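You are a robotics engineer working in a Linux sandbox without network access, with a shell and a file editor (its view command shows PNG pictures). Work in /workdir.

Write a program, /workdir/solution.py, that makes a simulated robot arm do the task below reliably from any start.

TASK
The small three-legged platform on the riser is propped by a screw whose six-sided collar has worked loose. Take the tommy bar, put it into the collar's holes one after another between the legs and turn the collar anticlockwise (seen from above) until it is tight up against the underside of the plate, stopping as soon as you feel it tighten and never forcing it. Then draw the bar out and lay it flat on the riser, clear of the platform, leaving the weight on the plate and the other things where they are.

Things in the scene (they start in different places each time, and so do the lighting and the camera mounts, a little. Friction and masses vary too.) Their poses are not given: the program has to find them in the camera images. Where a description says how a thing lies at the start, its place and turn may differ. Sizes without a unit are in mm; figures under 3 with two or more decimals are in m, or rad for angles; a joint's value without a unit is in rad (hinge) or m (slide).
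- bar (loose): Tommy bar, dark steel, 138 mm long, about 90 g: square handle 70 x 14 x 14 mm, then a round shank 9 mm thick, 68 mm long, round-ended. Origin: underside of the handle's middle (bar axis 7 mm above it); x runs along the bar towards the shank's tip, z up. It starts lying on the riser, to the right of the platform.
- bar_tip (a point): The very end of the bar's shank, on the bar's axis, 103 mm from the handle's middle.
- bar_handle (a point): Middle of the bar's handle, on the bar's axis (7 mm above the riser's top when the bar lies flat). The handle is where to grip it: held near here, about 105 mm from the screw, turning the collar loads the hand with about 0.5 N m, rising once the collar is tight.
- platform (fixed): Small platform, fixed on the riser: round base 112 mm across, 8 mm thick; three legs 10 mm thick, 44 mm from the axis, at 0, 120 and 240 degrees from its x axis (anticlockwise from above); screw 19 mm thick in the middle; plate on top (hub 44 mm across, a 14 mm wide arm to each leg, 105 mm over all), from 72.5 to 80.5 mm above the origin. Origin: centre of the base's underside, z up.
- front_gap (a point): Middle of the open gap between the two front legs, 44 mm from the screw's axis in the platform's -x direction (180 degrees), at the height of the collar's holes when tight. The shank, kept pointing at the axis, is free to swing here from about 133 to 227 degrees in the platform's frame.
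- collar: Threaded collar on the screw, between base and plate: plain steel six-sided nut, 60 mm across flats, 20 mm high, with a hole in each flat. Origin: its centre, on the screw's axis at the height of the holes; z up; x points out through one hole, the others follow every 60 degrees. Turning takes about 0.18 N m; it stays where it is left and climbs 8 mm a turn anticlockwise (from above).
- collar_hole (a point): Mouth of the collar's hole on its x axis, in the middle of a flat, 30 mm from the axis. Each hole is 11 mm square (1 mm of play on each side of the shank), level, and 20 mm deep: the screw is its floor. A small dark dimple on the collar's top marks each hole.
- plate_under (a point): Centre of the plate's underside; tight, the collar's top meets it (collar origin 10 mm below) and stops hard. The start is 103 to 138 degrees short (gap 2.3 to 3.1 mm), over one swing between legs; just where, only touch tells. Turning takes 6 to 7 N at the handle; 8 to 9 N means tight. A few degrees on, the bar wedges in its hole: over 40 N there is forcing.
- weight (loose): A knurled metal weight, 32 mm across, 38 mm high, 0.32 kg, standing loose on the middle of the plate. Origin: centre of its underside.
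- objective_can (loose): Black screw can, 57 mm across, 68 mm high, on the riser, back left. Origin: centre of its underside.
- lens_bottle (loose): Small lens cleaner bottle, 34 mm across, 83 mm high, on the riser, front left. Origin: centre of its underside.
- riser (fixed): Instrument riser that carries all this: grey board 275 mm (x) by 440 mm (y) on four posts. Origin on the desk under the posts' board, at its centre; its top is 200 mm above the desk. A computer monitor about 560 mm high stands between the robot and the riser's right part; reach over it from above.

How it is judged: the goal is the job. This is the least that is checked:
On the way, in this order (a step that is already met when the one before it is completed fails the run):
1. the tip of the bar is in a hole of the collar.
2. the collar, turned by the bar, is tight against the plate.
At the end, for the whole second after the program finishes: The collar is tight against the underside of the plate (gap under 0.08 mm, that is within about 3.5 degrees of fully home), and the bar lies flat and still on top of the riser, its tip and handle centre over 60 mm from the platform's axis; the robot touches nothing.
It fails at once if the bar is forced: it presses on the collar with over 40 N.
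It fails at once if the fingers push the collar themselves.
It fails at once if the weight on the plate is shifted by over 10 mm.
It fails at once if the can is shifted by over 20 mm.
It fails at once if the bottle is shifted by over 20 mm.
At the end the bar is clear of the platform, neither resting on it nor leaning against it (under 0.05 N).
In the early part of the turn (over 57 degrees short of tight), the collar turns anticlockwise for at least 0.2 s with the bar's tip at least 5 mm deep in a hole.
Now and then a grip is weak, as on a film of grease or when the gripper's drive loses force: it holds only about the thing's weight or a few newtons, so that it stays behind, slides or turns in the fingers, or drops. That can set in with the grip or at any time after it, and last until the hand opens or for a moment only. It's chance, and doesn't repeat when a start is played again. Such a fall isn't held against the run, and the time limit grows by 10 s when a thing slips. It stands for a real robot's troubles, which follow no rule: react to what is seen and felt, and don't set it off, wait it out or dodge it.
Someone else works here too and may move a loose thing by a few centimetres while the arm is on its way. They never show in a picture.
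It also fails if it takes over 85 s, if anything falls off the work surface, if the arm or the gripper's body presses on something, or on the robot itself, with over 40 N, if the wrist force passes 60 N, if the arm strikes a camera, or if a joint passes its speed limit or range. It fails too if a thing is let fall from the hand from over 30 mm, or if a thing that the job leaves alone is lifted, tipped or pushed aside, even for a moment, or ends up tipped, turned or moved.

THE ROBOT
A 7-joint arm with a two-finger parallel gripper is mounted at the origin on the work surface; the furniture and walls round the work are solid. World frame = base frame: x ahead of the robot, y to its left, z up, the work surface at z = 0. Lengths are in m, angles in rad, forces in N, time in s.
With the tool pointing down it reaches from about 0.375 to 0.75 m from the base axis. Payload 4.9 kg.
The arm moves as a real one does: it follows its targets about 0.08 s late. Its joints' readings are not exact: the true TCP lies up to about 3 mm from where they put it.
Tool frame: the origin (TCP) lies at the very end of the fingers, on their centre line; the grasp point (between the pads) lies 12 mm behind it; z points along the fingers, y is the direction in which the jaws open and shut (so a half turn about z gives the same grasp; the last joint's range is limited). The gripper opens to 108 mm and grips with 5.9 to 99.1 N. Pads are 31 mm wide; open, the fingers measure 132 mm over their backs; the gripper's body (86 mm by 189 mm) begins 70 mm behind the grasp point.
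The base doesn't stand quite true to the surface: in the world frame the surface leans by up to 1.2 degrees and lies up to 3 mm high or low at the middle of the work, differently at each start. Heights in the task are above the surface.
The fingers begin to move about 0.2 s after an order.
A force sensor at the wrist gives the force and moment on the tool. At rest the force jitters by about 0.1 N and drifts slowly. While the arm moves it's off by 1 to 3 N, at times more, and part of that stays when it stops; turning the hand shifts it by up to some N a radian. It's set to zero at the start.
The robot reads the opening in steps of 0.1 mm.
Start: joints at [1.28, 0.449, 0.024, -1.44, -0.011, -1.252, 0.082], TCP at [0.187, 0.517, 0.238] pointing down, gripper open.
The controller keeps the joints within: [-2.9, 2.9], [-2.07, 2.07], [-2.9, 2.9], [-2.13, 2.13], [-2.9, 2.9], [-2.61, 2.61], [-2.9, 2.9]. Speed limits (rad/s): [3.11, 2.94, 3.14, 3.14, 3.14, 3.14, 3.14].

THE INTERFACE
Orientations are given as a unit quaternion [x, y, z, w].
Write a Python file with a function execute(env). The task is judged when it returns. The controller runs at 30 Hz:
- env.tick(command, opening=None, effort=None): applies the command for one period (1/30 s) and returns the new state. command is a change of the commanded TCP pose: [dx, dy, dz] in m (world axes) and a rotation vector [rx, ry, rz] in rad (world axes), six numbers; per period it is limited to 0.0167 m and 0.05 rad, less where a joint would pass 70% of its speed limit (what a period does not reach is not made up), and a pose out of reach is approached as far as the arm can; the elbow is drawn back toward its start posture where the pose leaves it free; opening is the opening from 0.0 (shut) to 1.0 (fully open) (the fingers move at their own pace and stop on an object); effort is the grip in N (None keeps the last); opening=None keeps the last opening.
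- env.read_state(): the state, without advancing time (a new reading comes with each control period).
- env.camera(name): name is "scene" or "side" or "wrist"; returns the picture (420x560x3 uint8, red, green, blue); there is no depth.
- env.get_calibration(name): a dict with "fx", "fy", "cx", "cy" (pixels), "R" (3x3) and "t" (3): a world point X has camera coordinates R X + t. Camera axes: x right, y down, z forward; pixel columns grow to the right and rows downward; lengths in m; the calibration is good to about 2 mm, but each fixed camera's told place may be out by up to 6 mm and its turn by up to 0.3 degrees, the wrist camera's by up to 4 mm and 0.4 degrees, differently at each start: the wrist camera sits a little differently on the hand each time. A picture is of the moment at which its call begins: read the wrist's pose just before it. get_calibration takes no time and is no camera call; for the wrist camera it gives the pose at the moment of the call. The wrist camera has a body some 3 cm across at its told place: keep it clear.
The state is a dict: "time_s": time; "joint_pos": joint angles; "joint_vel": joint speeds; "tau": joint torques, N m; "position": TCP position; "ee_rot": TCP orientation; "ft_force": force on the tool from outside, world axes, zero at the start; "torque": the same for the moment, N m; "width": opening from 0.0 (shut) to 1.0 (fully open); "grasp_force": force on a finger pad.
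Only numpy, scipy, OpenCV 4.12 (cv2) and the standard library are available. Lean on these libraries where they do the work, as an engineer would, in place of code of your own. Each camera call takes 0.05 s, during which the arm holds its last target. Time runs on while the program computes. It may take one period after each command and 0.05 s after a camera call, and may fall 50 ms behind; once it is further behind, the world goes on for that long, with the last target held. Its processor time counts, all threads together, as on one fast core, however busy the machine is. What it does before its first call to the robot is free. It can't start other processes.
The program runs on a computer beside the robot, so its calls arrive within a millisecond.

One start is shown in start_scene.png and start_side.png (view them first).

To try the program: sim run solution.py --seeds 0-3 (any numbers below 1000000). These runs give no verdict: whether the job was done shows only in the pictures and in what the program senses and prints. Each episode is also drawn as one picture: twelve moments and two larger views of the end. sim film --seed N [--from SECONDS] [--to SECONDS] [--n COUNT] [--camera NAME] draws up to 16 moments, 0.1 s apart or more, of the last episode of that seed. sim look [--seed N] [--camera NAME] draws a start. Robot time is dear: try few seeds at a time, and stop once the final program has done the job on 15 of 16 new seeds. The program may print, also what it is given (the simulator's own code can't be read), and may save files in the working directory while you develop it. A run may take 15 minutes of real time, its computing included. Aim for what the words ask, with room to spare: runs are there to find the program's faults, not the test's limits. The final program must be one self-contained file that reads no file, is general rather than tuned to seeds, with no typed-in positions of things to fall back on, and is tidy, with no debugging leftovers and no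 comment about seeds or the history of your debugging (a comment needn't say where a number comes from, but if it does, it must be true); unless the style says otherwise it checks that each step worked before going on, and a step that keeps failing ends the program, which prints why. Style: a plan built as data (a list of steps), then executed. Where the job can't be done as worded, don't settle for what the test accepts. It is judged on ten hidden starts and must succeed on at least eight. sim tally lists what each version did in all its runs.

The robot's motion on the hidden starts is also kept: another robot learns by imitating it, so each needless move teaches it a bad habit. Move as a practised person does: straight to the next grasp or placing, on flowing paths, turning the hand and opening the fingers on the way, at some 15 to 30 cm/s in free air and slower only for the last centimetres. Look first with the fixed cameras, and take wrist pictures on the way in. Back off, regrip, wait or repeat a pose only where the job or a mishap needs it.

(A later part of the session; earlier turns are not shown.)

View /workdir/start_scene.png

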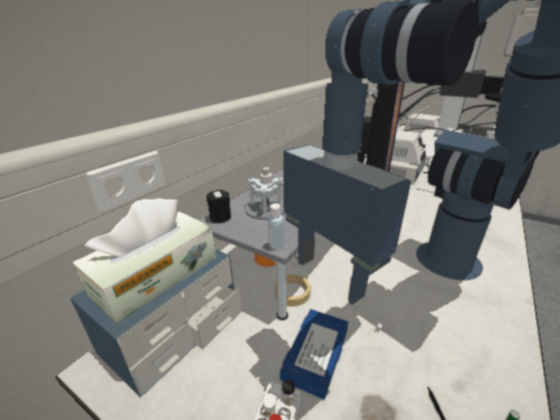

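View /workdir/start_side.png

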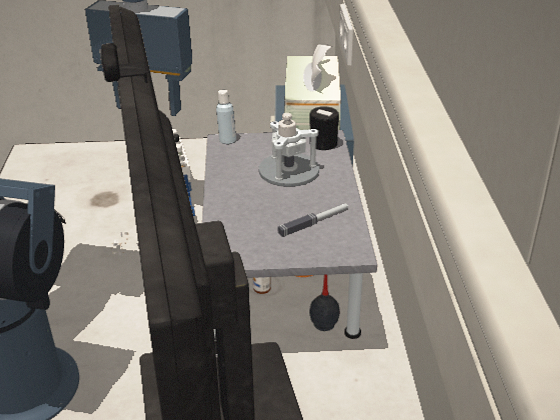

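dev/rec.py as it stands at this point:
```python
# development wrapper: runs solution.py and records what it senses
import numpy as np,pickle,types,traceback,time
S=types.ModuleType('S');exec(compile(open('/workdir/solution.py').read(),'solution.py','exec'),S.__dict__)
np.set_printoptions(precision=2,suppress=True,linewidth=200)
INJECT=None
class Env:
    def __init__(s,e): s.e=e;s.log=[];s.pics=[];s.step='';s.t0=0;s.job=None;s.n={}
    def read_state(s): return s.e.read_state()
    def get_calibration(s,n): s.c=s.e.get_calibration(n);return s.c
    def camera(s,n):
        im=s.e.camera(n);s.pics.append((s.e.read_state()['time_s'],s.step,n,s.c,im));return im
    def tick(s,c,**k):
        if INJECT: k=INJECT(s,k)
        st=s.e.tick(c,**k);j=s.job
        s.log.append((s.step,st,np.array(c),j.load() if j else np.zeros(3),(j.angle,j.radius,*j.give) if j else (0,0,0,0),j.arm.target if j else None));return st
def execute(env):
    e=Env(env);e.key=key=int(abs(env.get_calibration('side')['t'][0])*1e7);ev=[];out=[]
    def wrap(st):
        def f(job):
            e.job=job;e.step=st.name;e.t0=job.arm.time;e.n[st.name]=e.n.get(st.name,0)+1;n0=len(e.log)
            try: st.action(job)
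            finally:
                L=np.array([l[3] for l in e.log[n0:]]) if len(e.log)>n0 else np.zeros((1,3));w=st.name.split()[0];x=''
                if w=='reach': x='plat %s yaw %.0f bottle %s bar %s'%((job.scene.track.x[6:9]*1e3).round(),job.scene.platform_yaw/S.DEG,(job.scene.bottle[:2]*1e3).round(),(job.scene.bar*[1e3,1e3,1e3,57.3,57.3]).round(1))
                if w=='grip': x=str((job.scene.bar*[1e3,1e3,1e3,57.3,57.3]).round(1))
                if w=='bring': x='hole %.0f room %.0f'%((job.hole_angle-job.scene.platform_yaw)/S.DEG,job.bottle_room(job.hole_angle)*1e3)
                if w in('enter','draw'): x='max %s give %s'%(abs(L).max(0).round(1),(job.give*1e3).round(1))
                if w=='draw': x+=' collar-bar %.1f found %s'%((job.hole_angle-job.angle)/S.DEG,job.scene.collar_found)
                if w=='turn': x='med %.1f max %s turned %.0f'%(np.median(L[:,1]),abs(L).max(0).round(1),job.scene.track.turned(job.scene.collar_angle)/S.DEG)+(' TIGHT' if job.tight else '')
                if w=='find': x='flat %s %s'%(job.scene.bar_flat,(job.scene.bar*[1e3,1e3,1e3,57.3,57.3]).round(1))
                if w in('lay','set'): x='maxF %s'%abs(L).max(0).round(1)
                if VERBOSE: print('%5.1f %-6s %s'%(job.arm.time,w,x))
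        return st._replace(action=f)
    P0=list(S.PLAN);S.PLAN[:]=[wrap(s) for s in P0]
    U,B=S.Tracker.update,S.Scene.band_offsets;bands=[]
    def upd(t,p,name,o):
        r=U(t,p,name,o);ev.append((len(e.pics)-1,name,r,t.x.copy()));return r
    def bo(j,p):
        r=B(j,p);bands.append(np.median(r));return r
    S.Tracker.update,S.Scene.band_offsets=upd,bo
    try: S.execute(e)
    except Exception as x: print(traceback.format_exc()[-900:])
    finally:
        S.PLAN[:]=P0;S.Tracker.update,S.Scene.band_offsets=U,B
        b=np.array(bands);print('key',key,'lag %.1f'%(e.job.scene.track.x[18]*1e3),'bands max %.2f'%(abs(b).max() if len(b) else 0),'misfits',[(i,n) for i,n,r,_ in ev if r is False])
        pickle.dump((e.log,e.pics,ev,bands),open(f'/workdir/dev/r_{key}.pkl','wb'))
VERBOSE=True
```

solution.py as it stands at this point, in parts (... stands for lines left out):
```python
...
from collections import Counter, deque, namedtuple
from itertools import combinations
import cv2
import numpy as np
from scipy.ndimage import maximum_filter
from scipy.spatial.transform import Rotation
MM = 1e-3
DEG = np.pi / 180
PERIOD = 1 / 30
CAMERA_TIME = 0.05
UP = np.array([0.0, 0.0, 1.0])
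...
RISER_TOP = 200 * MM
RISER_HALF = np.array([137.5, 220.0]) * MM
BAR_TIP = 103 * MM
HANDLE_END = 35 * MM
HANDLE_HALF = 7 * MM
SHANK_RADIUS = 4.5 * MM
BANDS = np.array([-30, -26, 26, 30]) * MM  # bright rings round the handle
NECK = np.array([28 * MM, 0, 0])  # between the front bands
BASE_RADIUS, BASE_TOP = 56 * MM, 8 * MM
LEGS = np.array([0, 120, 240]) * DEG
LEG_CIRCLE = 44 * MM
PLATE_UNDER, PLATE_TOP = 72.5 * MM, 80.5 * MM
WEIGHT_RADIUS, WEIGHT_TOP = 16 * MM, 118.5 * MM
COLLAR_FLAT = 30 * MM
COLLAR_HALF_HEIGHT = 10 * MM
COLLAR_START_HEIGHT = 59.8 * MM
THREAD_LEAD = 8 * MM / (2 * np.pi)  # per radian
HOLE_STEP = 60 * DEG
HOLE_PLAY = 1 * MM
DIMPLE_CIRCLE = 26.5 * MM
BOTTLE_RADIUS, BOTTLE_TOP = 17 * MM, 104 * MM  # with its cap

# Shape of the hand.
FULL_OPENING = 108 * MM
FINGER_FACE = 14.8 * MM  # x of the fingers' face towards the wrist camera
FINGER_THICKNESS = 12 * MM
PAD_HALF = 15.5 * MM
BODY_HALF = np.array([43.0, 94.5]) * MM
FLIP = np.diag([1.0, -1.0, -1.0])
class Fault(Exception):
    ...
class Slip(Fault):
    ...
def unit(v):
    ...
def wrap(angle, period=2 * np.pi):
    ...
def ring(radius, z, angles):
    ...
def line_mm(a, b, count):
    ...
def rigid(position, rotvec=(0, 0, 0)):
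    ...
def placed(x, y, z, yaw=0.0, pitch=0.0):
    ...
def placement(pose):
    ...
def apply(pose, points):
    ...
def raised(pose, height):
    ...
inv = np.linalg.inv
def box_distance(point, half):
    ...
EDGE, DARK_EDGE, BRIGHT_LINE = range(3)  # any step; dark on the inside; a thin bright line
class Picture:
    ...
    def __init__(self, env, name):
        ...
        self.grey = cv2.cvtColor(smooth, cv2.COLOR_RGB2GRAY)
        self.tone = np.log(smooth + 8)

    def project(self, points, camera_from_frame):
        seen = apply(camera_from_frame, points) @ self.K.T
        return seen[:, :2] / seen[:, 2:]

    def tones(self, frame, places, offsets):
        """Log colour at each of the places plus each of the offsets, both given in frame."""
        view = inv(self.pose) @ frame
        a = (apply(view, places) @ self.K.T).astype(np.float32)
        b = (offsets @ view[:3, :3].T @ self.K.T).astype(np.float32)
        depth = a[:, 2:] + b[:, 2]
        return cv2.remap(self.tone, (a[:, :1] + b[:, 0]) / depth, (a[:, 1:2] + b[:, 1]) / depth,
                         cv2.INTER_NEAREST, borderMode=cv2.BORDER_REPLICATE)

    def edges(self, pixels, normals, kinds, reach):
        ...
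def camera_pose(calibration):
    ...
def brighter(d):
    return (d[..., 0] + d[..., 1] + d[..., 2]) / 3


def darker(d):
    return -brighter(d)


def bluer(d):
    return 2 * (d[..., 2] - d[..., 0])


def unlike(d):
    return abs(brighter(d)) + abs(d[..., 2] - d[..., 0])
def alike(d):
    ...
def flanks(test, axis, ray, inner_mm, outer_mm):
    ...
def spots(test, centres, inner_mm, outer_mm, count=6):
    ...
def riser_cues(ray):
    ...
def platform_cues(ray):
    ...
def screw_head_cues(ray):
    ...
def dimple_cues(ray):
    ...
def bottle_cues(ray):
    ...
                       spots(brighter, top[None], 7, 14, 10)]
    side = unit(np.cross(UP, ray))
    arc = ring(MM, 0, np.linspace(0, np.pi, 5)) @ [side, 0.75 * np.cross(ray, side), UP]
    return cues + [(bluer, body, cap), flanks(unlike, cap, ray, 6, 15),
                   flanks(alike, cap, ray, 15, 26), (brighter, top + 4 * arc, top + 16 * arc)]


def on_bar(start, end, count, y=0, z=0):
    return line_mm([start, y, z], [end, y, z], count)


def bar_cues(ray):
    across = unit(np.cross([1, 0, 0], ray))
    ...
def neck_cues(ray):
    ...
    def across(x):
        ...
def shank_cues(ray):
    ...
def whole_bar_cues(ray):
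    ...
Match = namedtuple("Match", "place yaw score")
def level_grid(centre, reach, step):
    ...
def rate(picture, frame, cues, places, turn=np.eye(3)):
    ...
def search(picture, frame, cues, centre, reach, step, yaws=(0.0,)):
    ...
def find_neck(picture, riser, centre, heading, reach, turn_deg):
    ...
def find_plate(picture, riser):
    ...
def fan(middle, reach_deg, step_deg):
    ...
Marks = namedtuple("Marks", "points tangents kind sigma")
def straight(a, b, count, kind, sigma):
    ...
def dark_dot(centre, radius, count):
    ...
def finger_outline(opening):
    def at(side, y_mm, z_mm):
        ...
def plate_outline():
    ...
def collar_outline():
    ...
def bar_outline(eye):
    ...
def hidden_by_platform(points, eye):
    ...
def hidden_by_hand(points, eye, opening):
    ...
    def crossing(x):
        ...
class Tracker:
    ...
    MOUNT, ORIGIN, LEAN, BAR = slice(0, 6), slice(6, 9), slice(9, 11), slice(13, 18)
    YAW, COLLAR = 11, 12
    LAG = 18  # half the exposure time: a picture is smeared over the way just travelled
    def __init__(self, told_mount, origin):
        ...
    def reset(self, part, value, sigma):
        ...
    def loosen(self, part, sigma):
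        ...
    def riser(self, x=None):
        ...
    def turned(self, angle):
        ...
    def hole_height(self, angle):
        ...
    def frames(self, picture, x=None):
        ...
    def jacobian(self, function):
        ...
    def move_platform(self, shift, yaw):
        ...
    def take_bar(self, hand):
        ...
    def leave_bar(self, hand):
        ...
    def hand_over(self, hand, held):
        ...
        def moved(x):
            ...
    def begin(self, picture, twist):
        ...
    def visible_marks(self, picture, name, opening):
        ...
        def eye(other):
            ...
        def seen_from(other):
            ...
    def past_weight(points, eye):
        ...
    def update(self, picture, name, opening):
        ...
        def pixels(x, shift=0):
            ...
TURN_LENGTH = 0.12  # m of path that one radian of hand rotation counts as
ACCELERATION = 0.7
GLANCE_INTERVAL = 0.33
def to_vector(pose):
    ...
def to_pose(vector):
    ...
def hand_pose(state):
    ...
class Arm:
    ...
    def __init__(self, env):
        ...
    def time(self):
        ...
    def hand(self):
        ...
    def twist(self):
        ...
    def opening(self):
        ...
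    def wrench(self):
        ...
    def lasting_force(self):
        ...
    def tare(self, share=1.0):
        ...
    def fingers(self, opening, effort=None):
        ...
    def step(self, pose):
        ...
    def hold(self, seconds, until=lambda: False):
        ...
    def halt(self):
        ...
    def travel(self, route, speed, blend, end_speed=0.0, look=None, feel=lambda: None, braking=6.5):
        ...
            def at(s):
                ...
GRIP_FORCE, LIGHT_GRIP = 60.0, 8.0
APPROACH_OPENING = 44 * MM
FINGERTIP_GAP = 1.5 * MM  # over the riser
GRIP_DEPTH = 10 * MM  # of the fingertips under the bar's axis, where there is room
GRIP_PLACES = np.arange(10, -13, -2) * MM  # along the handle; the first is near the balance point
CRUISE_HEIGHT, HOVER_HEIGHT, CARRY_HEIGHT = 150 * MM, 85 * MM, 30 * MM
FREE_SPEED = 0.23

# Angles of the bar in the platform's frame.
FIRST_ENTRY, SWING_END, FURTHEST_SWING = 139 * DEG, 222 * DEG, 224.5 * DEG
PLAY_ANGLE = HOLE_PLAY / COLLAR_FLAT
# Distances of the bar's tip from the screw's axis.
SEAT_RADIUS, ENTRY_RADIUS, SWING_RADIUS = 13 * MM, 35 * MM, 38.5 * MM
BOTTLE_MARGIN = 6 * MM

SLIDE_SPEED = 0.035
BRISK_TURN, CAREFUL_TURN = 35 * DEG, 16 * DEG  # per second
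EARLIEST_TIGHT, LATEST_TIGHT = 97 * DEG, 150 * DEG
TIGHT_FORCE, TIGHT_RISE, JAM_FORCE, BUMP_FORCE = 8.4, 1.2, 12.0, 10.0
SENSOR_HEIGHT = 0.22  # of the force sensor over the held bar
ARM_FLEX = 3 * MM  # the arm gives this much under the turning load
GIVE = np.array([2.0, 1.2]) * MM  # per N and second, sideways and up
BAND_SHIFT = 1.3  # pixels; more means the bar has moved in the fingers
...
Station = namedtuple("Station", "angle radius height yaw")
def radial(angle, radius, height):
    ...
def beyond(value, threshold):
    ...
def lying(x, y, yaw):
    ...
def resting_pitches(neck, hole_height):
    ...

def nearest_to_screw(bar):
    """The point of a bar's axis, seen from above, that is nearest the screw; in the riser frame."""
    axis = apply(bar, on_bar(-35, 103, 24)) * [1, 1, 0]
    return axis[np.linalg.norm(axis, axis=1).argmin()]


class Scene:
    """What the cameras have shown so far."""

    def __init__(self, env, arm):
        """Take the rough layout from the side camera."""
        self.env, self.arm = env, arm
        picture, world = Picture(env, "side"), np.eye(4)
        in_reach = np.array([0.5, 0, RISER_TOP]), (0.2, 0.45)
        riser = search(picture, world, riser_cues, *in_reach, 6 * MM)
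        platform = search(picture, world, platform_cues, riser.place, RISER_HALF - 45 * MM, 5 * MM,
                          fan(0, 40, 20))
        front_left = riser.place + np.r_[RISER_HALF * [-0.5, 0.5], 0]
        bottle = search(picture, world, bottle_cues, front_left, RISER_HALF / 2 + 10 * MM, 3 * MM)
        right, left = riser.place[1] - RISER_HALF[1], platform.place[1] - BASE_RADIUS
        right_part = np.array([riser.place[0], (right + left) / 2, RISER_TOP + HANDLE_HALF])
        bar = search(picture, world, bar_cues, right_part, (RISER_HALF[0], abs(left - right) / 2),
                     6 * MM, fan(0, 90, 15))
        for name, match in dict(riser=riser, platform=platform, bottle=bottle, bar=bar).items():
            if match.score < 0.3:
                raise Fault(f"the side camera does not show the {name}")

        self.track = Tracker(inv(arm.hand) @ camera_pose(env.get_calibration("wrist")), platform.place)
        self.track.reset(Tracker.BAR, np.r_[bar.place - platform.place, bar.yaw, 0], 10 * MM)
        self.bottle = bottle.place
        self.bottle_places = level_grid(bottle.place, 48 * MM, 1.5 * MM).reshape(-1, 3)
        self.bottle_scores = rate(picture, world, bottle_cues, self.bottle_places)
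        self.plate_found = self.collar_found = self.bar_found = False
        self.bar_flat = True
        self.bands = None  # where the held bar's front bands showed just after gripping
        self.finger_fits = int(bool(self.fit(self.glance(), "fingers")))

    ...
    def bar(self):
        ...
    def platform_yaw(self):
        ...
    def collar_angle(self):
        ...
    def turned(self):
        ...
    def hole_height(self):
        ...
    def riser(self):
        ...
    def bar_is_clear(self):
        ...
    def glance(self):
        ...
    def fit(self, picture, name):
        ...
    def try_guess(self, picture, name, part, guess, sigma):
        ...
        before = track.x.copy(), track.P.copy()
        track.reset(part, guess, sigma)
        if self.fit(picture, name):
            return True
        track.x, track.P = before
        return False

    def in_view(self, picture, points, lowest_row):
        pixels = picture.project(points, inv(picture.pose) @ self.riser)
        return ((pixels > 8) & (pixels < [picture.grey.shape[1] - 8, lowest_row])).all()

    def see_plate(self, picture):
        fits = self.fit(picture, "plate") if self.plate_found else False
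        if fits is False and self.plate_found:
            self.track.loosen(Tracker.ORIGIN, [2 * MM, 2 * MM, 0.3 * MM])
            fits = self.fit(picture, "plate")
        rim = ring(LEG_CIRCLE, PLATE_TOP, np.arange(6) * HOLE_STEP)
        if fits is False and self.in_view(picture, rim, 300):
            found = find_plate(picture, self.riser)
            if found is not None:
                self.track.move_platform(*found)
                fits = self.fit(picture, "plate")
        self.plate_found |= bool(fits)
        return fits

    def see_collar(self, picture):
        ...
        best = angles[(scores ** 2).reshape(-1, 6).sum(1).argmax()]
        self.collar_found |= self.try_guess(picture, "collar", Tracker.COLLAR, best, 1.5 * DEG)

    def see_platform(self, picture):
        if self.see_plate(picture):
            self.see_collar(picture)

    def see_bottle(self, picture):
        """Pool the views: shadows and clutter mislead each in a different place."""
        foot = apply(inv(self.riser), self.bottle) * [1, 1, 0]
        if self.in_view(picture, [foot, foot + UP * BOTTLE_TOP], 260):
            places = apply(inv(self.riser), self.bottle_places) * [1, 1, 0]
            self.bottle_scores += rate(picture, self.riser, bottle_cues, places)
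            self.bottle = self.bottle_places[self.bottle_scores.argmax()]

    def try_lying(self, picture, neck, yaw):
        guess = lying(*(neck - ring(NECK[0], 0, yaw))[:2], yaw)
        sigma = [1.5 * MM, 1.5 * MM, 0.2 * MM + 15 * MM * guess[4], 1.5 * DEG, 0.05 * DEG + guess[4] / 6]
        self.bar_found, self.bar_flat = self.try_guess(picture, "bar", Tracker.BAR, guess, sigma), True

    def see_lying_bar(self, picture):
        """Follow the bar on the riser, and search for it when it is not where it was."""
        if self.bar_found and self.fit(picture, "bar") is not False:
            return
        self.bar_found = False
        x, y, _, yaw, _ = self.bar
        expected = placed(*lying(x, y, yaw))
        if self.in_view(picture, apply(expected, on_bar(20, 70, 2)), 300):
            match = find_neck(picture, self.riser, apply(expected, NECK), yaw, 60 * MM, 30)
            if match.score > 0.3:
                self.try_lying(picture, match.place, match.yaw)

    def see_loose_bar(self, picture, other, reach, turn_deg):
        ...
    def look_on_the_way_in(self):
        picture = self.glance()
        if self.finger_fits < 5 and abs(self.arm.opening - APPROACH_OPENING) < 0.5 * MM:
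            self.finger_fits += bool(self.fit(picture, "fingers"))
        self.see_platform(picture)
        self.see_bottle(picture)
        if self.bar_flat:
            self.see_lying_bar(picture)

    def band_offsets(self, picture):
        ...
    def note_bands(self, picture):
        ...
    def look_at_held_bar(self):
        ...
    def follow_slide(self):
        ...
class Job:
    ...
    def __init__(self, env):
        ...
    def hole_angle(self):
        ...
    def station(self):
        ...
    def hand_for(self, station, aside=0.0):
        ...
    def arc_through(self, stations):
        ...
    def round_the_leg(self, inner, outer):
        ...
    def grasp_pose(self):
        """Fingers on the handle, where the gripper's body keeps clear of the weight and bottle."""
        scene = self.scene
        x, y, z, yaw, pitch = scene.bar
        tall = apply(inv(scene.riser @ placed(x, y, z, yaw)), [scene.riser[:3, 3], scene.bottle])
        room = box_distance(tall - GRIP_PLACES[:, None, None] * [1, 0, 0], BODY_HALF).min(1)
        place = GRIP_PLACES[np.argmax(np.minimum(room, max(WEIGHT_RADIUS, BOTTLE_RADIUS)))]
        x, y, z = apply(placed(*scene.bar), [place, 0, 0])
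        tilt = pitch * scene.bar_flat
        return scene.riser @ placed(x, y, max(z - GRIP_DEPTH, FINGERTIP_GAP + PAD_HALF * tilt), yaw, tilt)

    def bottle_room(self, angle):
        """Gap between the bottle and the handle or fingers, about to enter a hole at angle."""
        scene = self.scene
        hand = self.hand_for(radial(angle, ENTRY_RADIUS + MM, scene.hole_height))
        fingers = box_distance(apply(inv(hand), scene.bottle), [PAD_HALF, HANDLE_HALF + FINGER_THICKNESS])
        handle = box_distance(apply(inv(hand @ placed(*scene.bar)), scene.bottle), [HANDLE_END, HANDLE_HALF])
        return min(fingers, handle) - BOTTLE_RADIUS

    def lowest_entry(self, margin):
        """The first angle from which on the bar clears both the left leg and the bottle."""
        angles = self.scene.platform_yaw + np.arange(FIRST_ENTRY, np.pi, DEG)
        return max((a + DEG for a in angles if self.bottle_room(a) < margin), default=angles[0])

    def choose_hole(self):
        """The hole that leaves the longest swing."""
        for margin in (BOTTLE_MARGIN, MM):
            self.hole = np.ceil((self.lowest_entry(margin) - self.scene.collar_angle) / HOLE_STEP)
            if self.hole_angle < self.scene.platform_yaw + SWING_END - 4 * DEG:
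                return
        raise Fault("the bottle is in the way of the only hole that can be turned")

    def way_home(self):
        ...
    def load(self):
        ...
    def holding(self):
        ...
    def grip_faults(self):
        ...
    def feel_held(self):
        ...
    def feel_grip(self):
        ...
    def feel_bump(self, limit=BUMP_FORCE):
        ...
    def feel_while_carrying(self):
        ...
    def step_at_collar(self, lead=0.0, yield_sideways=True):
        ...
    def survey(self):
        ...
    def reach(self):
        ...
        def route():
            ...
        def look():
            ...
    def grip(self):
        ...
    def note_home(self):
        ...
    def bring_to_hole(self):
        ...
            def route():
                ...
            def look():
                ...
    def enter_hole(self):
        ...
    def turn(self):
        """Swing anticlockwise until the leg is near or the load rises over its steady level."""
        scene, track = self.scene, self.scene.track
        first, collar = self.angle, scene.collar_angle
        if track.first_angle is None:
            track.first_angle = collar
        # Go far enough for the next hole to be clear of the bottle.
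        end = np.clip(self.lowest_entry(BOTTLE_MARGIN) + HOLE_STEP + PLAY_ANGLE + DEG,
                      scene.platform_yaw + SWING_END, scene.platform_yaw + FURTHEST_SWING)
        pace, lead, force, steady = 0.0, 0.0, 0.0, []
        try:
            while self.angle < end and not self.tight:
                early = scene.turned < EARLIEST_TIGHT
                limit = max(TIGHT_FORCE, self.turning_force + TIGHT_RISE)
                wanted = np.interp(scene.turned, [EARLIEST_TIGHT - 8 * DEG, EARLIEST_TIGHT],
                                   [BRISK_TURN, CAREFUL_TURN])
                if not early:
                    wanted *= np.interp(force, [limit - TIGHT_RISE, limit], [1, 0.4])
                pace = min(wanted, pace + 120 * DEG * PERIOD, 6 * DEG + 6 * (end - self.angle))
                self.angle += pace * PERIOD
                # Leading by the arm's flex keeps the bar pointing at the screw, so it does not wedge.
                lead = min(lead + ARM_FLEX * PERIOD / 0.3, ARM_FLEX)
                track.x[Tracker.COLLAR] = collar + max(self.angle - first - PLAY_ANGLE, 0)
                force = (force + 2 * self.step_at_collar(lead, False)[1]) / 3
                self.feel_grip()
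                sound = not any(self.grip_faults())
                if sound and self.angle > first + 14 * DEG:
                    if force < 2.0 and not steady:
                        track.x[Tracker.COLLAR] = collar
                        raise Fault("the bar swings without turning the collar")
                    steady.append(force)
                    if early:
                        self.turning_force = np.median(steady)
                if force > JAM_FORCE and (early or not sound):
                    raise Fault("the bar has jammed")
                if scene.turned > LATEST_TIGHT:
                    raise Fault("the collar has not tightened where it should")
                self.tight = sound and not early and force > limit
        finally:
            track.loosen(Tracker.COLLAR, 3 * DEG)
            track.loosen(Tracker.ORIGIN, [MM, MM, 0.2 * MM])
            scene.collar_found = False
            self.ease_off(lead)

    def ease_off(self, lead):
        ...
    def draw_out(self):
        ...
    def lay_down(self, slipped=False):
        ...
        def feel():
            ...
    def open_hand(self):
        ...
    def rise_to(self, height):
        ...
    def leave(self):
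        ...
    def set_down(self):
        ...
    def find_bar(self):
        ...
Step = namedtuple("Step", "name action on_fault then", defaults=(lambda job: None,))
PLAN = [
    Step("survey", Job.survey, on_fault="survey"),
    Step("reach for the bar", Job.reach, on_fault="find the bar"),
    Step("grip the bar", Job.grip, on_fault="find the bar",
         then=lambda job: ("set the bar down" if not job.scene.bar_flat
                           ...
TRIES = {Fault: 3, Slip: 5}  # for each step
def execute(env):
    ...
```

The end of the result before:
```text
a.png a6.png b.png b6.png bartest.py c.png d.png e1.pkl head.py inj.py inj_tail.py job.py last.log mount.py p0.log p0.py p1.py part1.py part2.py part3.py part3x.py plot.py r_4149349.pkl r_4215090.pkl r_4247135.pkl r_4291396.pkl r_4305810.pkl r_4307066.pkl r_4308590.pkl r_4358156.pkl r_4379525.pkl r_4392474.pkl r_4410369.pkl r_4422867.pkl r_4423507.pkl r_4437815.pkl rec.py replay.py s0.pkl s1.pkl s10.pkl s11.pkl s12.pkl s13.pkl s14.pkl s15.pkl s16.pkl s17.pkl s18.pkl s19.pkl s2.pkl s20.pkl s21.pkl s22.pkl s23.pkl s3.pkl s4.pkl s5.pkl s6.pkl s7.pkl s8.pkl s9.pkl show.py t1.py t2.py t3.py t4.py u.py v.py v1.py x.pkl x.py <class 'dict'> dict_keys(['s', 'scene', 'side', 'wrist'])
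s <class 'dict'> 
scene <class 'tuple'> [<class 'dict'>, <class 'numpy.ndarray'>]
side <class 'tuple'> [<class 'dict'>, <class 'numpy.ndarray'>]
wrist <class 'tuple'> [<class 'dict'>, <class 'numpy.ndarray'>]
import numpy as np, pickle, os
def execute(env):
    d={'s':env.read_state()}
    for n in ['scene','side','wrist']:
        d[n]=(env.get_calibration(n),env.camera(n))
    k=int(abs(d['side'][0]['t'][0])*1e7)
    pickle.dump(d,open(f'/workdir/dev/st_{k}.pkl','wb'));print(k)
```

```bash
cd /workdir && cat > dev/can.py <<'E'
import sys;sys.path.insert(0,'.')
import pickle,numpy as np,cv2
from solution import *
class E:
    def __init__(s,d): s.d=d
    def get_calibration(s,n): return s.d[n][0]
    def camera(s,n): return s.d[n][1]
def can_cues(ray):
    return [flanks(darker, line_mm([0,0,10],[0,0,40],4), ray, 24, 33), flanks(alike, line_mm([0,0,10],[0,0,40],4), ray, 24, 8),
            flanks(unlike, line_mm([0,0,50],[0,0,62],2), ray, 24, 34),
            (darker, ring(24*MM,6*MM,np.arctan2(-ray[1],-ray[0])+np.linspace(-1,1,5)), ring(42*MM,0,np.arctan2(-ray[1],-ray[0])+np.linspace(-1,1,5)))]
ims=[]
for i in range(24):
    d=pickle.load(open(f'dev/s{i}.pkl','rb'));p=Picture(E(d),'side');w=np.eye(4)
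    riser=search(p,w,riser_cues,np.array([.5,0,.2]),(.2,.45),6*MM)
    pl=search(p,w,platform_cues,riser.place,RISER_HALF-45*MM,5*MM,fan(0,40,20))
    can=search(p,w,can_cues,riser.place+np.r_[RISER_HALF*[.5,.5],0],RISER_HALF/2+10*MM,3*MM)
    rel=(can.place-pl.place)*1e3
    print(i,((pl.place-riser.place)*1e3).round(),round(pl.yaw/DEG),((can.place-riser.place)*1e3).round(),round(can.score,2),'rel r %.0f ang %.0f'%(np.hypot(*rel[:2]),np.arctan2(rel[1],rel[0])/DEG))
    im=d['side'][1][:,:,::-1].copy()
    for z in (0,.068):
        for q in p.project(can.place+ring(.0285,z,np.linspace(0,6.28,20)),inv(p.pose)): cv2.circle(im,tuple(map(int,q)),1,(0,255,255))
    c=p.project(riser.place[None],inv(p.pose))[0].astype(int)
    ims.append(cv2.copyMakeBorder(im,200,200,200,200,0)[c[1]+200-130:c[1]+200+110,c[0]+200-160:c[0]+200+160])
cv2.imwrite('dev/c.png',np.vstack([np.hstack(ims[i:i+6]) for i in range(0,24,6)]))
E
python3 dev/can.py
```

View /workdir/dev/c.png

```text
0 [33.  5.  0.] 0 [53.  8.  0.] 0.38 rel r 21 ang 8
1 [53. -5.  0.] 20 [38.  8.  0.] 0.51 rel r 19 ang 138
2 [ -2. -25.   0.] 0 [ 86. 185.   0.] 0.7 rel r 228 ang 67
3 [58. 70.  0.] 0 [74. 86.  0.] 0.5 rel r 23 ang 44
4 [53. -5.  0.] 0 [104. 182.   0.] 0.56 rel r 194 ang 75
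5 [73. 15.  0.] 0 [89. 35.  0.] 0.42 rel r 26 ang 50
6 [48. 60.  0.] 0 [-10. 230.   0.] 0.44 rel r 179 ang 109
7 [58. 50.  0.] 0 [56. 11.  0.] 0.44 rel r 39 ang -92
8 [43. 65.  0.] 0 [62. 92.  0.] 0.49 rel r 33 ang 54
9 [13. 70.  0.] 0 [ 98. 179.   0.] 0.6 rel r 139 ang 52
10 [ 33. -45.   0.] 0 [101. 182.   0.] 0.7 rel r 237 ang 73
11 [-7. 25.  0.] 40 [ 56. 188.   0.] 0.66 rel r 175 ang 69
12 [28.  5.  0.] 0 [ 86. 176.   0.] 0.57 rel r 181 ang 71
13 [13. 75.  0.] 20 [101. 173.   0.] 0.61 rel r 132 ang 48
14 [13. 70.  0.] 20 [29. 95.  0.] 0.48 rel r 30 ang 57
15 [18. 20.  0.] -20 [41. 59.  0.] 0.46 rel r 46 ang 59
16 [ 78. -25.   0.] 0 [110. 188.   0.] 0.52 rel r 215 ang 81
17 [  3. -20.   0.] 0 [ 80. 167.   0.] 0.69 rel r 202 ang 67
18 [63. 25.  0.] 0 [ 68. -10.   0.] 0.48 rel r 35 ang -81
19 [ 8. 90.  0.] 0 [ 89. 176.   0.] 0.44 rel r 118 ang 47
20 [ 13. 100.   0.] 20 [ 92. 182.   0.] 0.55 rel r 114 ang 46
21 [ 28. -10.   0.] 0 [ 95. 158.   0.] 0.62 rel r 181 ang 68
22 [ 8. 35.  0.] 0 [ 89. 194.   0.] 0.66 rel r 179 ang 63
23 [ 23. -15.   0.] 20 [ 74. 152.   0.] 0.53 rel r 175 ang 73
```

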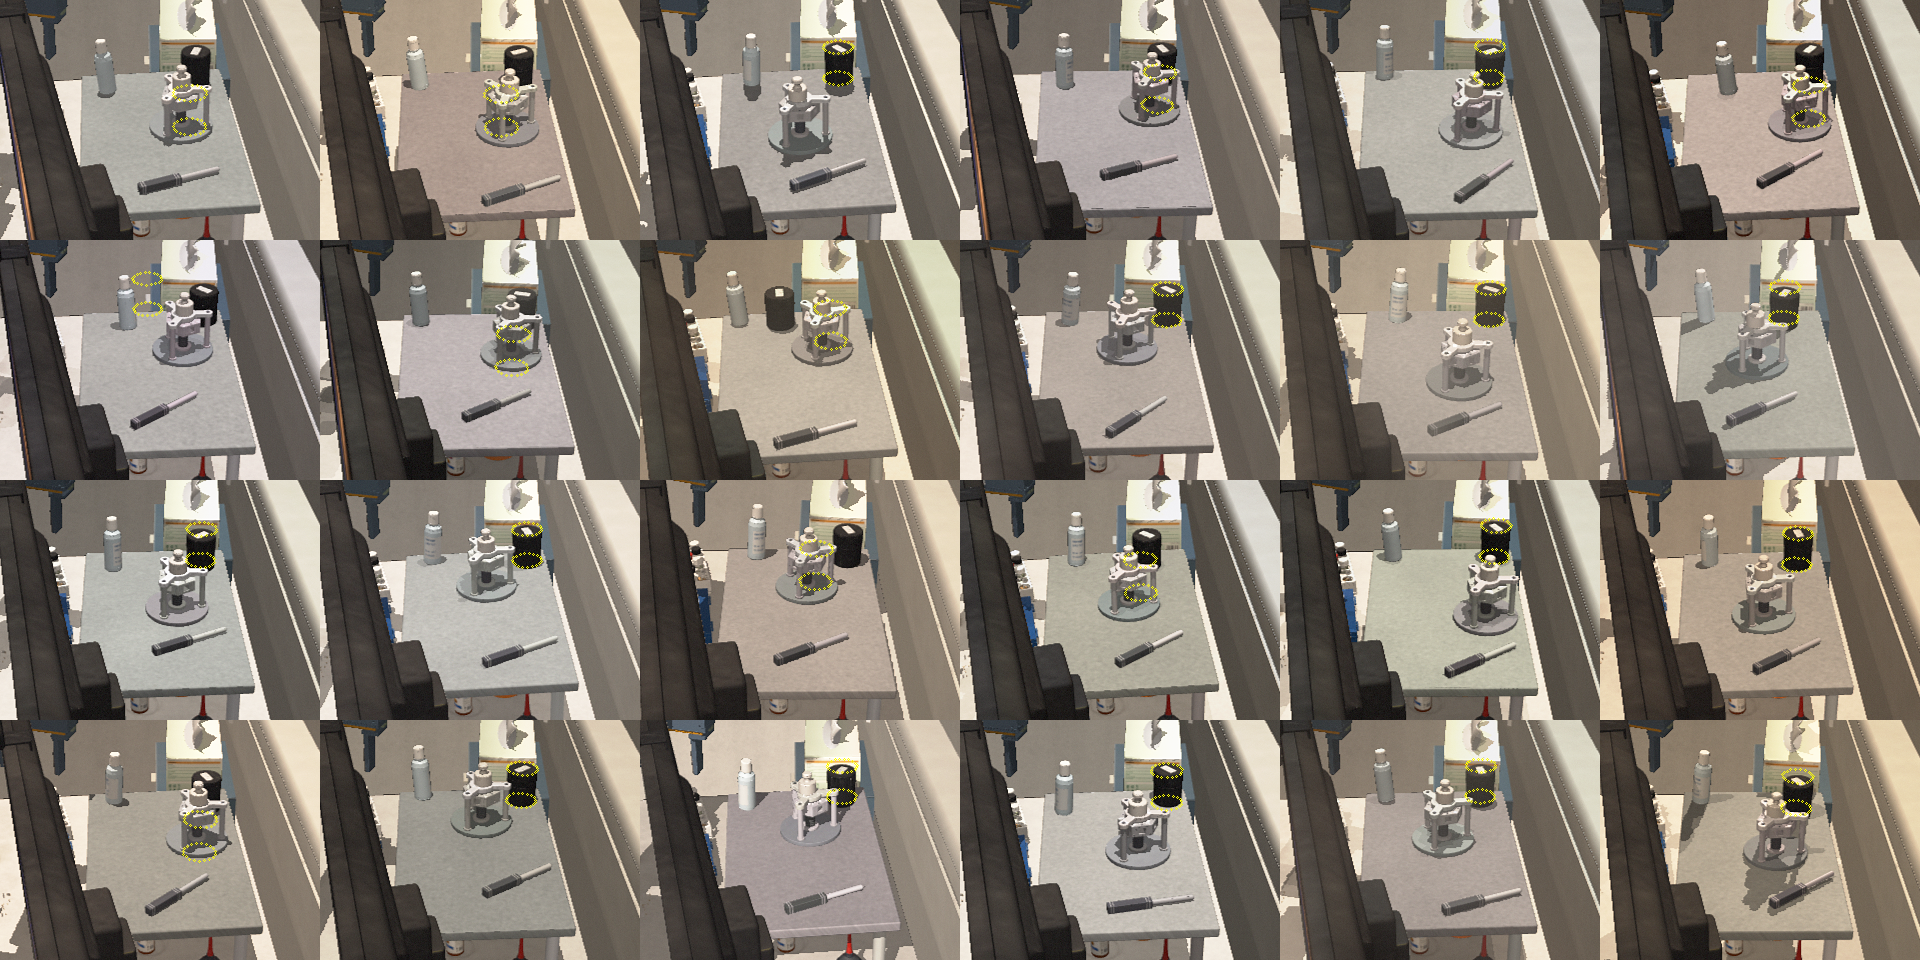

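```bash
cd /workdir && python3 - <<'E'
s=open('dev/can.py').read()
a=s.index('def can_cues');b=s.index('ims=[]')
s=s[:a]+'''def blacker(d):
    return darker(d) - 0.6
def can_cues(ray):
    near = np.arctan2(-ray[1], -ray[0]) + np.linspace(-50, 50, 5) * DEG
    wall = np.vstack([ring(28.5*MM, z*MM, near) for z in (5, 30, 55)])
    return [flanks(blacker, line_mm([0,0,8],[0,0,30],3), ray, 25, 32),
            (blacker, wall, np.tile(ring(36*MM,0,near),(3,1)))]
'''+s[b:]
s=s.replace("riser.place+np.r_[RISER_HALF*[.5,.5],0],RISER_HALF/2+10*MM","riser.place+np.r_[RISER_HALF*[0,.5],0],RISER_HALF*[1,.5]")
s=s.replace("    rel=","    import time;t=time.process_time();search(p,w,can_cues,riser.place,RISER_HALF*[1,.5],3*MM);print('%.3f'%(time.process_time()-t),end=' ')\n    rel=")
open('dev/can.py','w').write(s)
E
python3 dev/can.py; python3 - <<'E'
import pickle,numpy as np
log,pics,ev,b=pickle.load(open('/workdir/dev/r_4437815.pkl','rb'))
print(ev[-1][3][6:12])
E
```

View /workdir/dev/c.png

```text
0.004 0 [33.  5.  0.] 0 [ 85. 192.   0.] 0.3 rel r 194 ang 74
0.004 1 [53. -5.  0.] 20 [ 85. 183.   0.] 0.42 rel r 191 ang 80
0.004 2 [ -2. -25.   0.] 0 [ 88. 186.   0.] 0.74 rel r 229 ang 67
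0.004 3 [58. 70.  0.] 0 [55. 36.  0.] -0.04 rel r 34 ang -95
0.004 4 [53. -5.  0.] 0 [ 97. 162.   0.] 0.21 rel r 173 ang 75
0.005 5 [73. 15.  0.] 0 [106. 198.   0.] 0.34 rel r 186 ang 80
0.004 6 [48. 60.  0.] 0 [103. 213.   0.] 0.14 rel r 163 ang 70
0.004 7 [58. 50.  0.] 0 [52. 21.  0.] -0.2 rel r 30 ang -102
0.004 8 [43. 65.  0.] 0 [-29. 168.   0.] 0.36 rel r 126 ang 125
0.003 9 [13. 70.  0.] 0 [ 97. 180.   0.] 0.18 rel r 138 ang 53
0.004 10 [ 33. -45.   0.] 0 [103. 186.   0.] 0.39 rel r 241 ang 73
0.003 11 [-7. 25.  0.] 40 [ 52. 165.   0.] 0.36 rel r 152 ang 67
0.004 12 [28.  5.  0.] 0 [ 85. 168.   0.] 0.84 rel r 173 ang 71
0.004 13 [13. 75.  0.] 20 [100. 168.   0.] 0.72 rel r 127 ang 47
0.004 14 [13. 70.  0.] 20 [ 91. 180.   0.] 0.42 rel r 135 ang 55
0.003 15 [18. 20.  0.] -20 [ 64. 189.   0.] 0.58 rel r 175 ang 75
0.004 16 [ 78. -25.   0.] 0 [109. 189.   0.] 0.72 rel r 216 ang 82
0.004 17 [  3. -20.   0.] 0 [ 82. 174.   0.] 0.81 rel r 209 ang 68
0.004 18 [63. 25.  0.] 0 [103. 201.   0.] 0.11 rel r 180 ang 77
0.003 19 [ 8. 90.  0.] 0 [ 91. 177.   0.] 0.4 rel r 120 ang 46
0.004 20 [ 13. 100.   0.] 20 [ 88. 165.   0.] 0.43 rel r 99 ang 41
0.004 21 [ 28. -10.   0.] 0 [ 97. 168.   0.] 0.83 rel r 191 ang 69
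0.004 22 [ 8. 35.  0.] 0 [ 85. 168.   0.] 0.32 rel r 154 ang 60
0.003 23 [ 23. -15.   0.] 20 [ 79. 165.   0.] 0.73 rel r 189 ang 73
[0.48633019 0.32065883 0.2033501  0.00087932 0.00642173 0.16611258]
```

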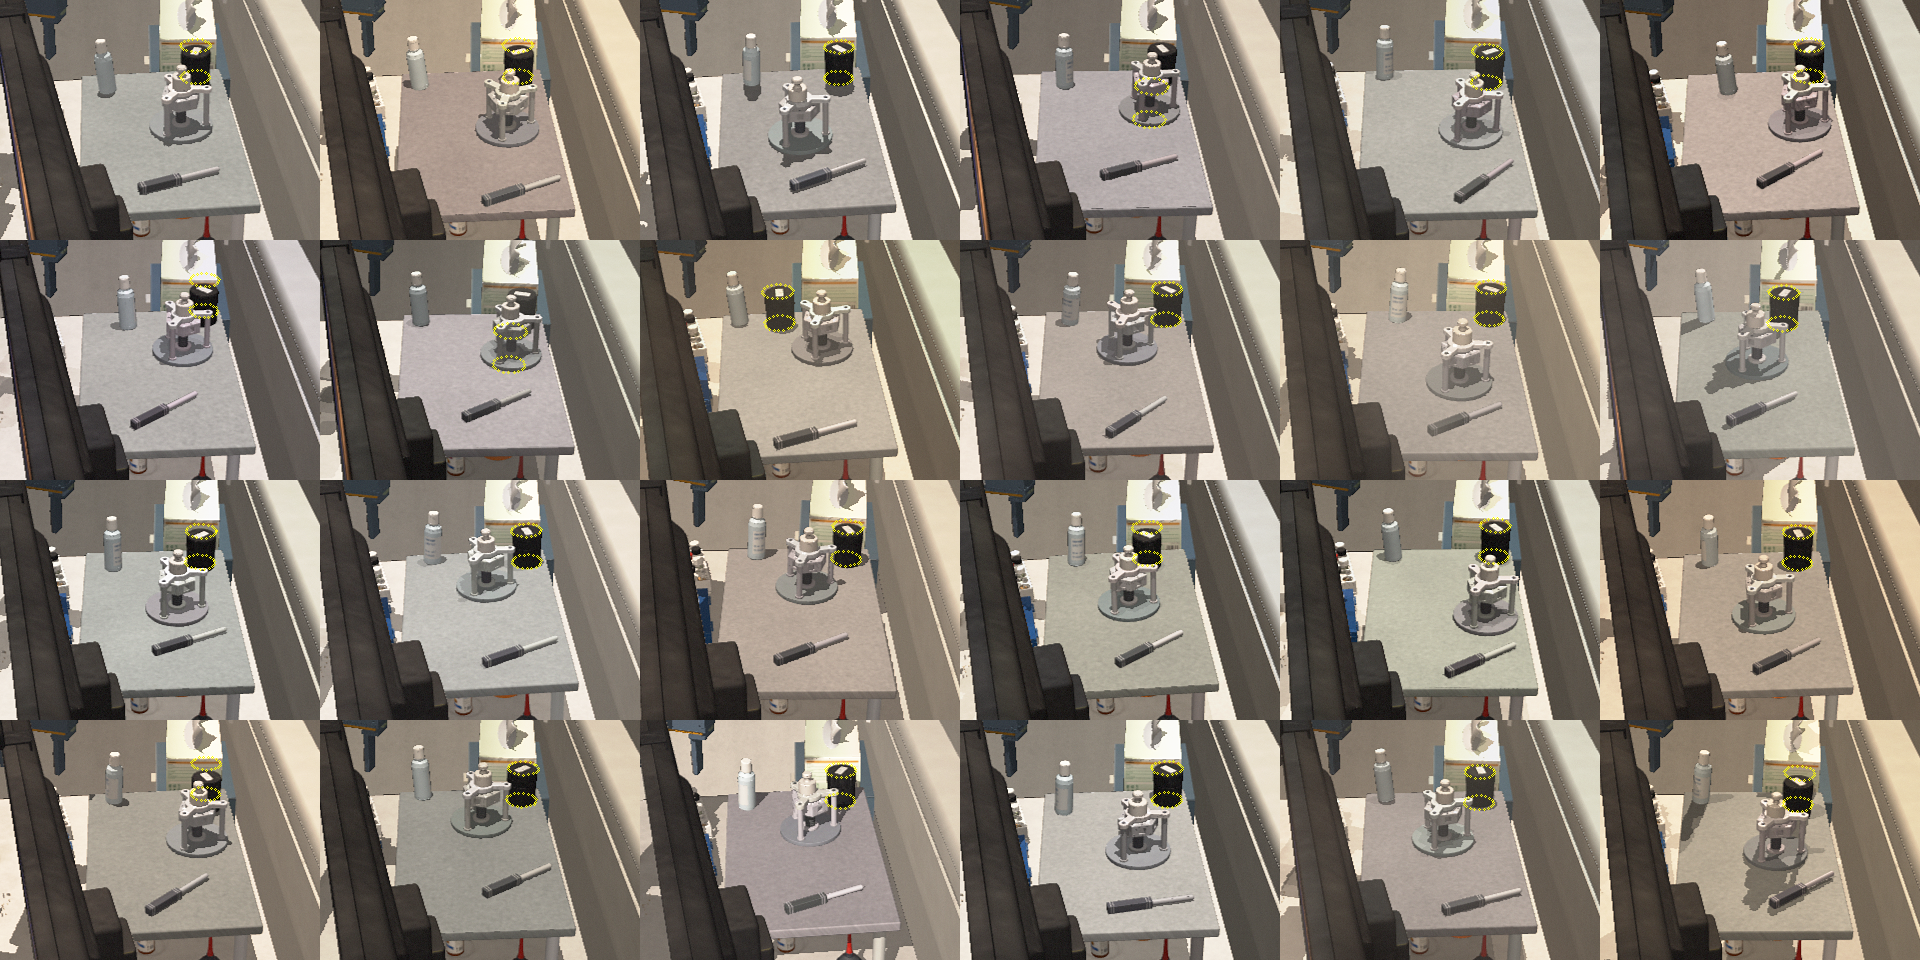

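```bash
cd /workdir && cp solution.py dev/v2.py && python3 - <<'E'
s=open('solution.py').read()
def rep(a,b,n=1):
    global s
    assert s.count(a)==n,(a,s.count(a))
    s=s.replace(a,b)
rep('''BOTTLE_RADIUS, BOTTLE_TOP = 17 * MM, 104 * MM  # with its cap
''','''BOTTLE_RADIUS, BOTTLE_TOP = 17 * MM, 104 * MM  # with its cap
CAN_RADIUS, CAN_TOP = 28.5 * MM, 68 * MM
''')
rep('''def bluer(d):''','''def blacker(d):
    """Darker than a shadow makes it."""
    return darker(d) - 0.6


def bluer(d):''')
rep('''def on_bar(start''','''def can_cues(ray):
    near = np.arctan2(-ray[1], -ray[0]) + np.linspace(-50, 50, 5) * DEG
    wall = np.vstack([ring(CAN_RADIUS, z * MM, near) for z in (5, 30, 55)])
    return [flanks(blacker, line_mm([0, 0, 8], [0, 0, 30], 3), ray, 25, 32),
            (blacker, wall, np.tile(ring(36 * MM, 0, near), (3, 1))),
            (darker, ring(25 * MM, CAN_TOP, near + np.pi), ring(33 * MM, CAN_TOP, near + np.pi))]


def on_bar(start''')
rep('''class Scene:
''','''class Bystander:
    """A thing to keep clear of. Its views are pooled, as clutter misleads each in its own way."""

    def __init__(self, cues, radius, top, picture, place):
        self.cues, self.radius, self.top, self.place = cues, radius, top, place
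        self.places = level_grid(place, 48 * MM, 1.5 * MM).reshape(-1, 3)
        self.scores = rate(picture, np.eye(4), cues, self.places)

    def see(self, picture, riser):
        foot = apply(inv(riser), self.place) * [1, 1, 0]
        if picture.shows(apply(riser, [foot, foot + UP * self.top]), 260):
            self.scores += rate(picture, riser, self.cues, apply(inv(riser), self.places) * [1, 1, 0])
            self.place = self.places[self.scores.argmax()]


class Scene:
''')
rep('''    def tones(self, frame''','''    def shows(self, points, lowest_row):
        """Whether all the world points are in the picture, above the row where the hand may be."""
        pixels = self.project(points, inv(self.pose))
        return ((pixels > 8) & (pixels < [self.grey.shape[1] - 8, lowest_row])).all()

    def tones(self, frame''')
rep('''    def in_view(self, picture, points, lowest_row):
        pixels = picture.project(points, inv(picture.pose) @ self.riser)
        return ((pixels > 8) & (pixels < [picture.grey.shape[1] - 8, lowest_row])).all()

''','')
rep("self.in_view(picture, rim, 300)","picture.shows(apply(self.riser, rim), 300)")
rep("self.in_view(picture, apply(expected, on_bar(20, 70, 2)), 300)","picture.shows(apply(self.riser @ expected, on_bar(20, 70, 2)), 300)")
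a=s.index("    def see_bottle(");b=s.index("    def try_lying(")
s=s[:a]+s[b:]
rep('''        self.see_bottle(picture)
''','''        for thing in self.bystanders:
            thing.see(picture, self.riser)
''')
rep('''        self.bottle = bottle.place
        self.bottle_places = level_grid(bottle.place, 48 * MM, 1.5 * MM).reshape(-1, 3)
        self.bottle_scores = rate(picture, world, bottle_cues, self.bottle_places)
''','''        self.bystanders = [Bystander(bottle_cues, BOTTLE_RADIUS, BOTTLE_TOP, picture, bottle.place)]
        if can.score > 0.15:  # or else the platform hides it, and then it is far from the swing
            self.bystanders.append(Bystander(can_cues, CAN_RADIUS, CAN_TOP, picture, can.place))
''')
rep('''        right, left = riser''','''        left_half = riser.place + np.r_[RISER_HALF * [0, 0.5], 0]
        can = search(picture, world, can_cues, left_half, RISER_HALF * [1, 0.5], 3 * MM)
        right, left = riser''')
rep('''        tall = apply(inv(scene.riser @ placed(x, y, z, yaw)), [scene.riser[:3, 3], scene.bottle])
''','''        tall = [scene.riser[:3, 3]] + [thing.place for thing in scene.bystanders]
        tall = apply(inv(scene.riser @ placed(x, y, z, yaw)), tall)
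''')
rep("keeps clear of the weight and bottle.","keeps clear of tall things.")
a=s.index("    def bottle_room(");b=s.index("    def lowest_entry(")
s=s[:a]+'''    def room(self, angle):
        """Gap between the bystanders and the handle or fingers, about to enter a hole at angle."""
        scene = self.scene
        hand = self.hand_for(radial(angle, ENTRY_RADIUS + MM, scene.hole_height))
        boxes = ((inv(hand), [PAD_HALF, HANDLE_HALF + FINGER_THICKNESS]),
                 (inv(hand @ placed(*scene.bar)), [HANDLE_END, HANDLE_HALF]))
        return min(box_distance(apply(view, thing.place), half) - thing.radius
                   for view, half in boxes for thing in scene.bystanders)

'''+s[b:]
rep("self.bottle_room(a)","self.room(a)")
rep("clears both the left leg and the bottle.","clears the left leg, the bottle and the can.")
rep("BOTTLE_MARGIN","BYSTANDER_MARGIN",3)
rep("the bottle is in the way of","something stands in the way of")
rep("to be clear of the bottle.","to be clear of the bottle and the can.")
open('solution.py','w').write(s)
r=open('dev/rec.py').read()
r=r.replace("job.bottle_room","job.room").replace("(job.scene.bottle[:2]*1e3).round()","[(b.place[:2]*1e3).round() for b in job.scene.bystanders]")
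open('dev/rec.py','w').write(r)
E
grep -n "bottle" solution.py; cat dev/replay.py
```

```text
263:def bottle_cues(ray):
862:        bottle = search(picture, world, bottle_cues, front_left, RISER_HALF / 2 + 10 * MM, 3 * MM)
869:        for name, match in dict(riser=riser, platform=platform, bottle=bottle, bar=bar).items():
875:        self.bystanders = [Bystander(bottle_cues, BOTTLE_RADIUS, BOTTLE_TOP, picture, bottle.place)]
1110:        """The first angle from which on the bar clears the left leg, the bottle and the can."""
1288:        # Go far enough for the next hole to be clear of the bottle and the can.
import sys,pickle,numpy as np,cv2,importlib
sys.path.insert(0,'.');import solution as S
np.set_printoptions(precision=2,suppress=True,linewidth=200)
class Env:
    def __init__(s,k): s.log,s.pics,s.ev,_=pickle.load(open(f'dev/r_{k}.pkl','rb'));s.i=0;s.T=np.array([l[1]['time_s'] for l in s.log])
    def read_state(s): return s.log[max(0,np.searchsorted(s.T,s.pics[s.i][0]-.04)-1)][1]
    def sync(s,j):
        i=max(1,np.searchsorted(s.T,s.pics[s.i][0]-.04)-1);j.arm.recent.extend([s.log[i-1][1],s.log[i][1]]);j.arm.state=s.log[i][1]
    def get_calibration(s,n): return s.pics[s.i][3]
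    def camera(s,n): s.i+=1;return s.pics[s.i-1][4]
def replay(k,verbose=False):
    e=Env(k);j=S.Job(e);out=[]
    U=S.Tracker.update;se=S.search
    def u(t,p,n,o):
        r=U(t,p,n,o);out.append((e.i-1,n,r));return r
    def s2(*a,**kw):
        m=se(*a,**kw)
        if verbose: print('   search',e.i-1,a[2].__name__,m.place*1e3,round(m.yaw*57.3,1),round(float(m.score),2))
        return m
    S.Tracker.update=u;S.search=s2
    j.survey();c=j.scene;b0=c.bottle.copy()
    while e.pics[e.i][1].startswith('reach'):
        e.sync(j);c.look_on_the_way_in()
        if verbose: print(e.i-1,c.bar_found,c.bar*[1e3,1e3,1e3,57.3,57.3],c.track.x[6:9]*1e3,c.track.x[18]*1e3,c.collar_angle*57.3,[o[1:] for o in out if o[0]==e.i-1])
    r=(k,'bottle',c.bottle[:2]*1e3,'found',c.bar_found,c.collar_found,round((c.collar_angle*57.3)%60,1),'lag %.1f'%(c.track.x[18]*1e3),c.track.x[6:9]*1e3,'fits',[sum(r is True and n==m for i,n,r in out) for m in('plate','collar','bar')])
    if e.pics[e.i][1].startswith('grip'):
        e.sync(j);p=c.glance();c.track.take_bar(p.hand);c.fit(p,'bar');c.note_bands(p)
        while e.pics[e.i][1][:4] in('brin','ente'): 
            e.sync(j);c.see_platform(c.glance());last=e.i-1
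            if verbose: print(e.i-1,c.bar*[1e3,1e3,1e3,57.3,57.3],c.track.x[6:9]*1e3,c.track.x[18]*1e3,c.collar_angle*57.3,[o[1:] for o in out if o[0]==e.i-1])
            if e.pics[last][1][:4]=='ente':
                j.arm.target=j.arm.hand;old=[x for i,n,_,x in e.ev if i<=last][-1]
                r+=('tip-hole %.1f'%((j.station().height-c.hole_height)*1e3),'lag %.1f'%(c.track.x[18]*1e3));break
    print(*r,[(i,n) for i,n,r in out if r is False])
    S.Tracker.update=U;S.search=se
    return e,j
if __name__=='__main__':
    import glob
    for k in sys.argv[1:] or [f[6:-4] for f in sorted(glob.glob('dev/r_*.pkl'))]: replay(k,len(sys.argv)>1)
```

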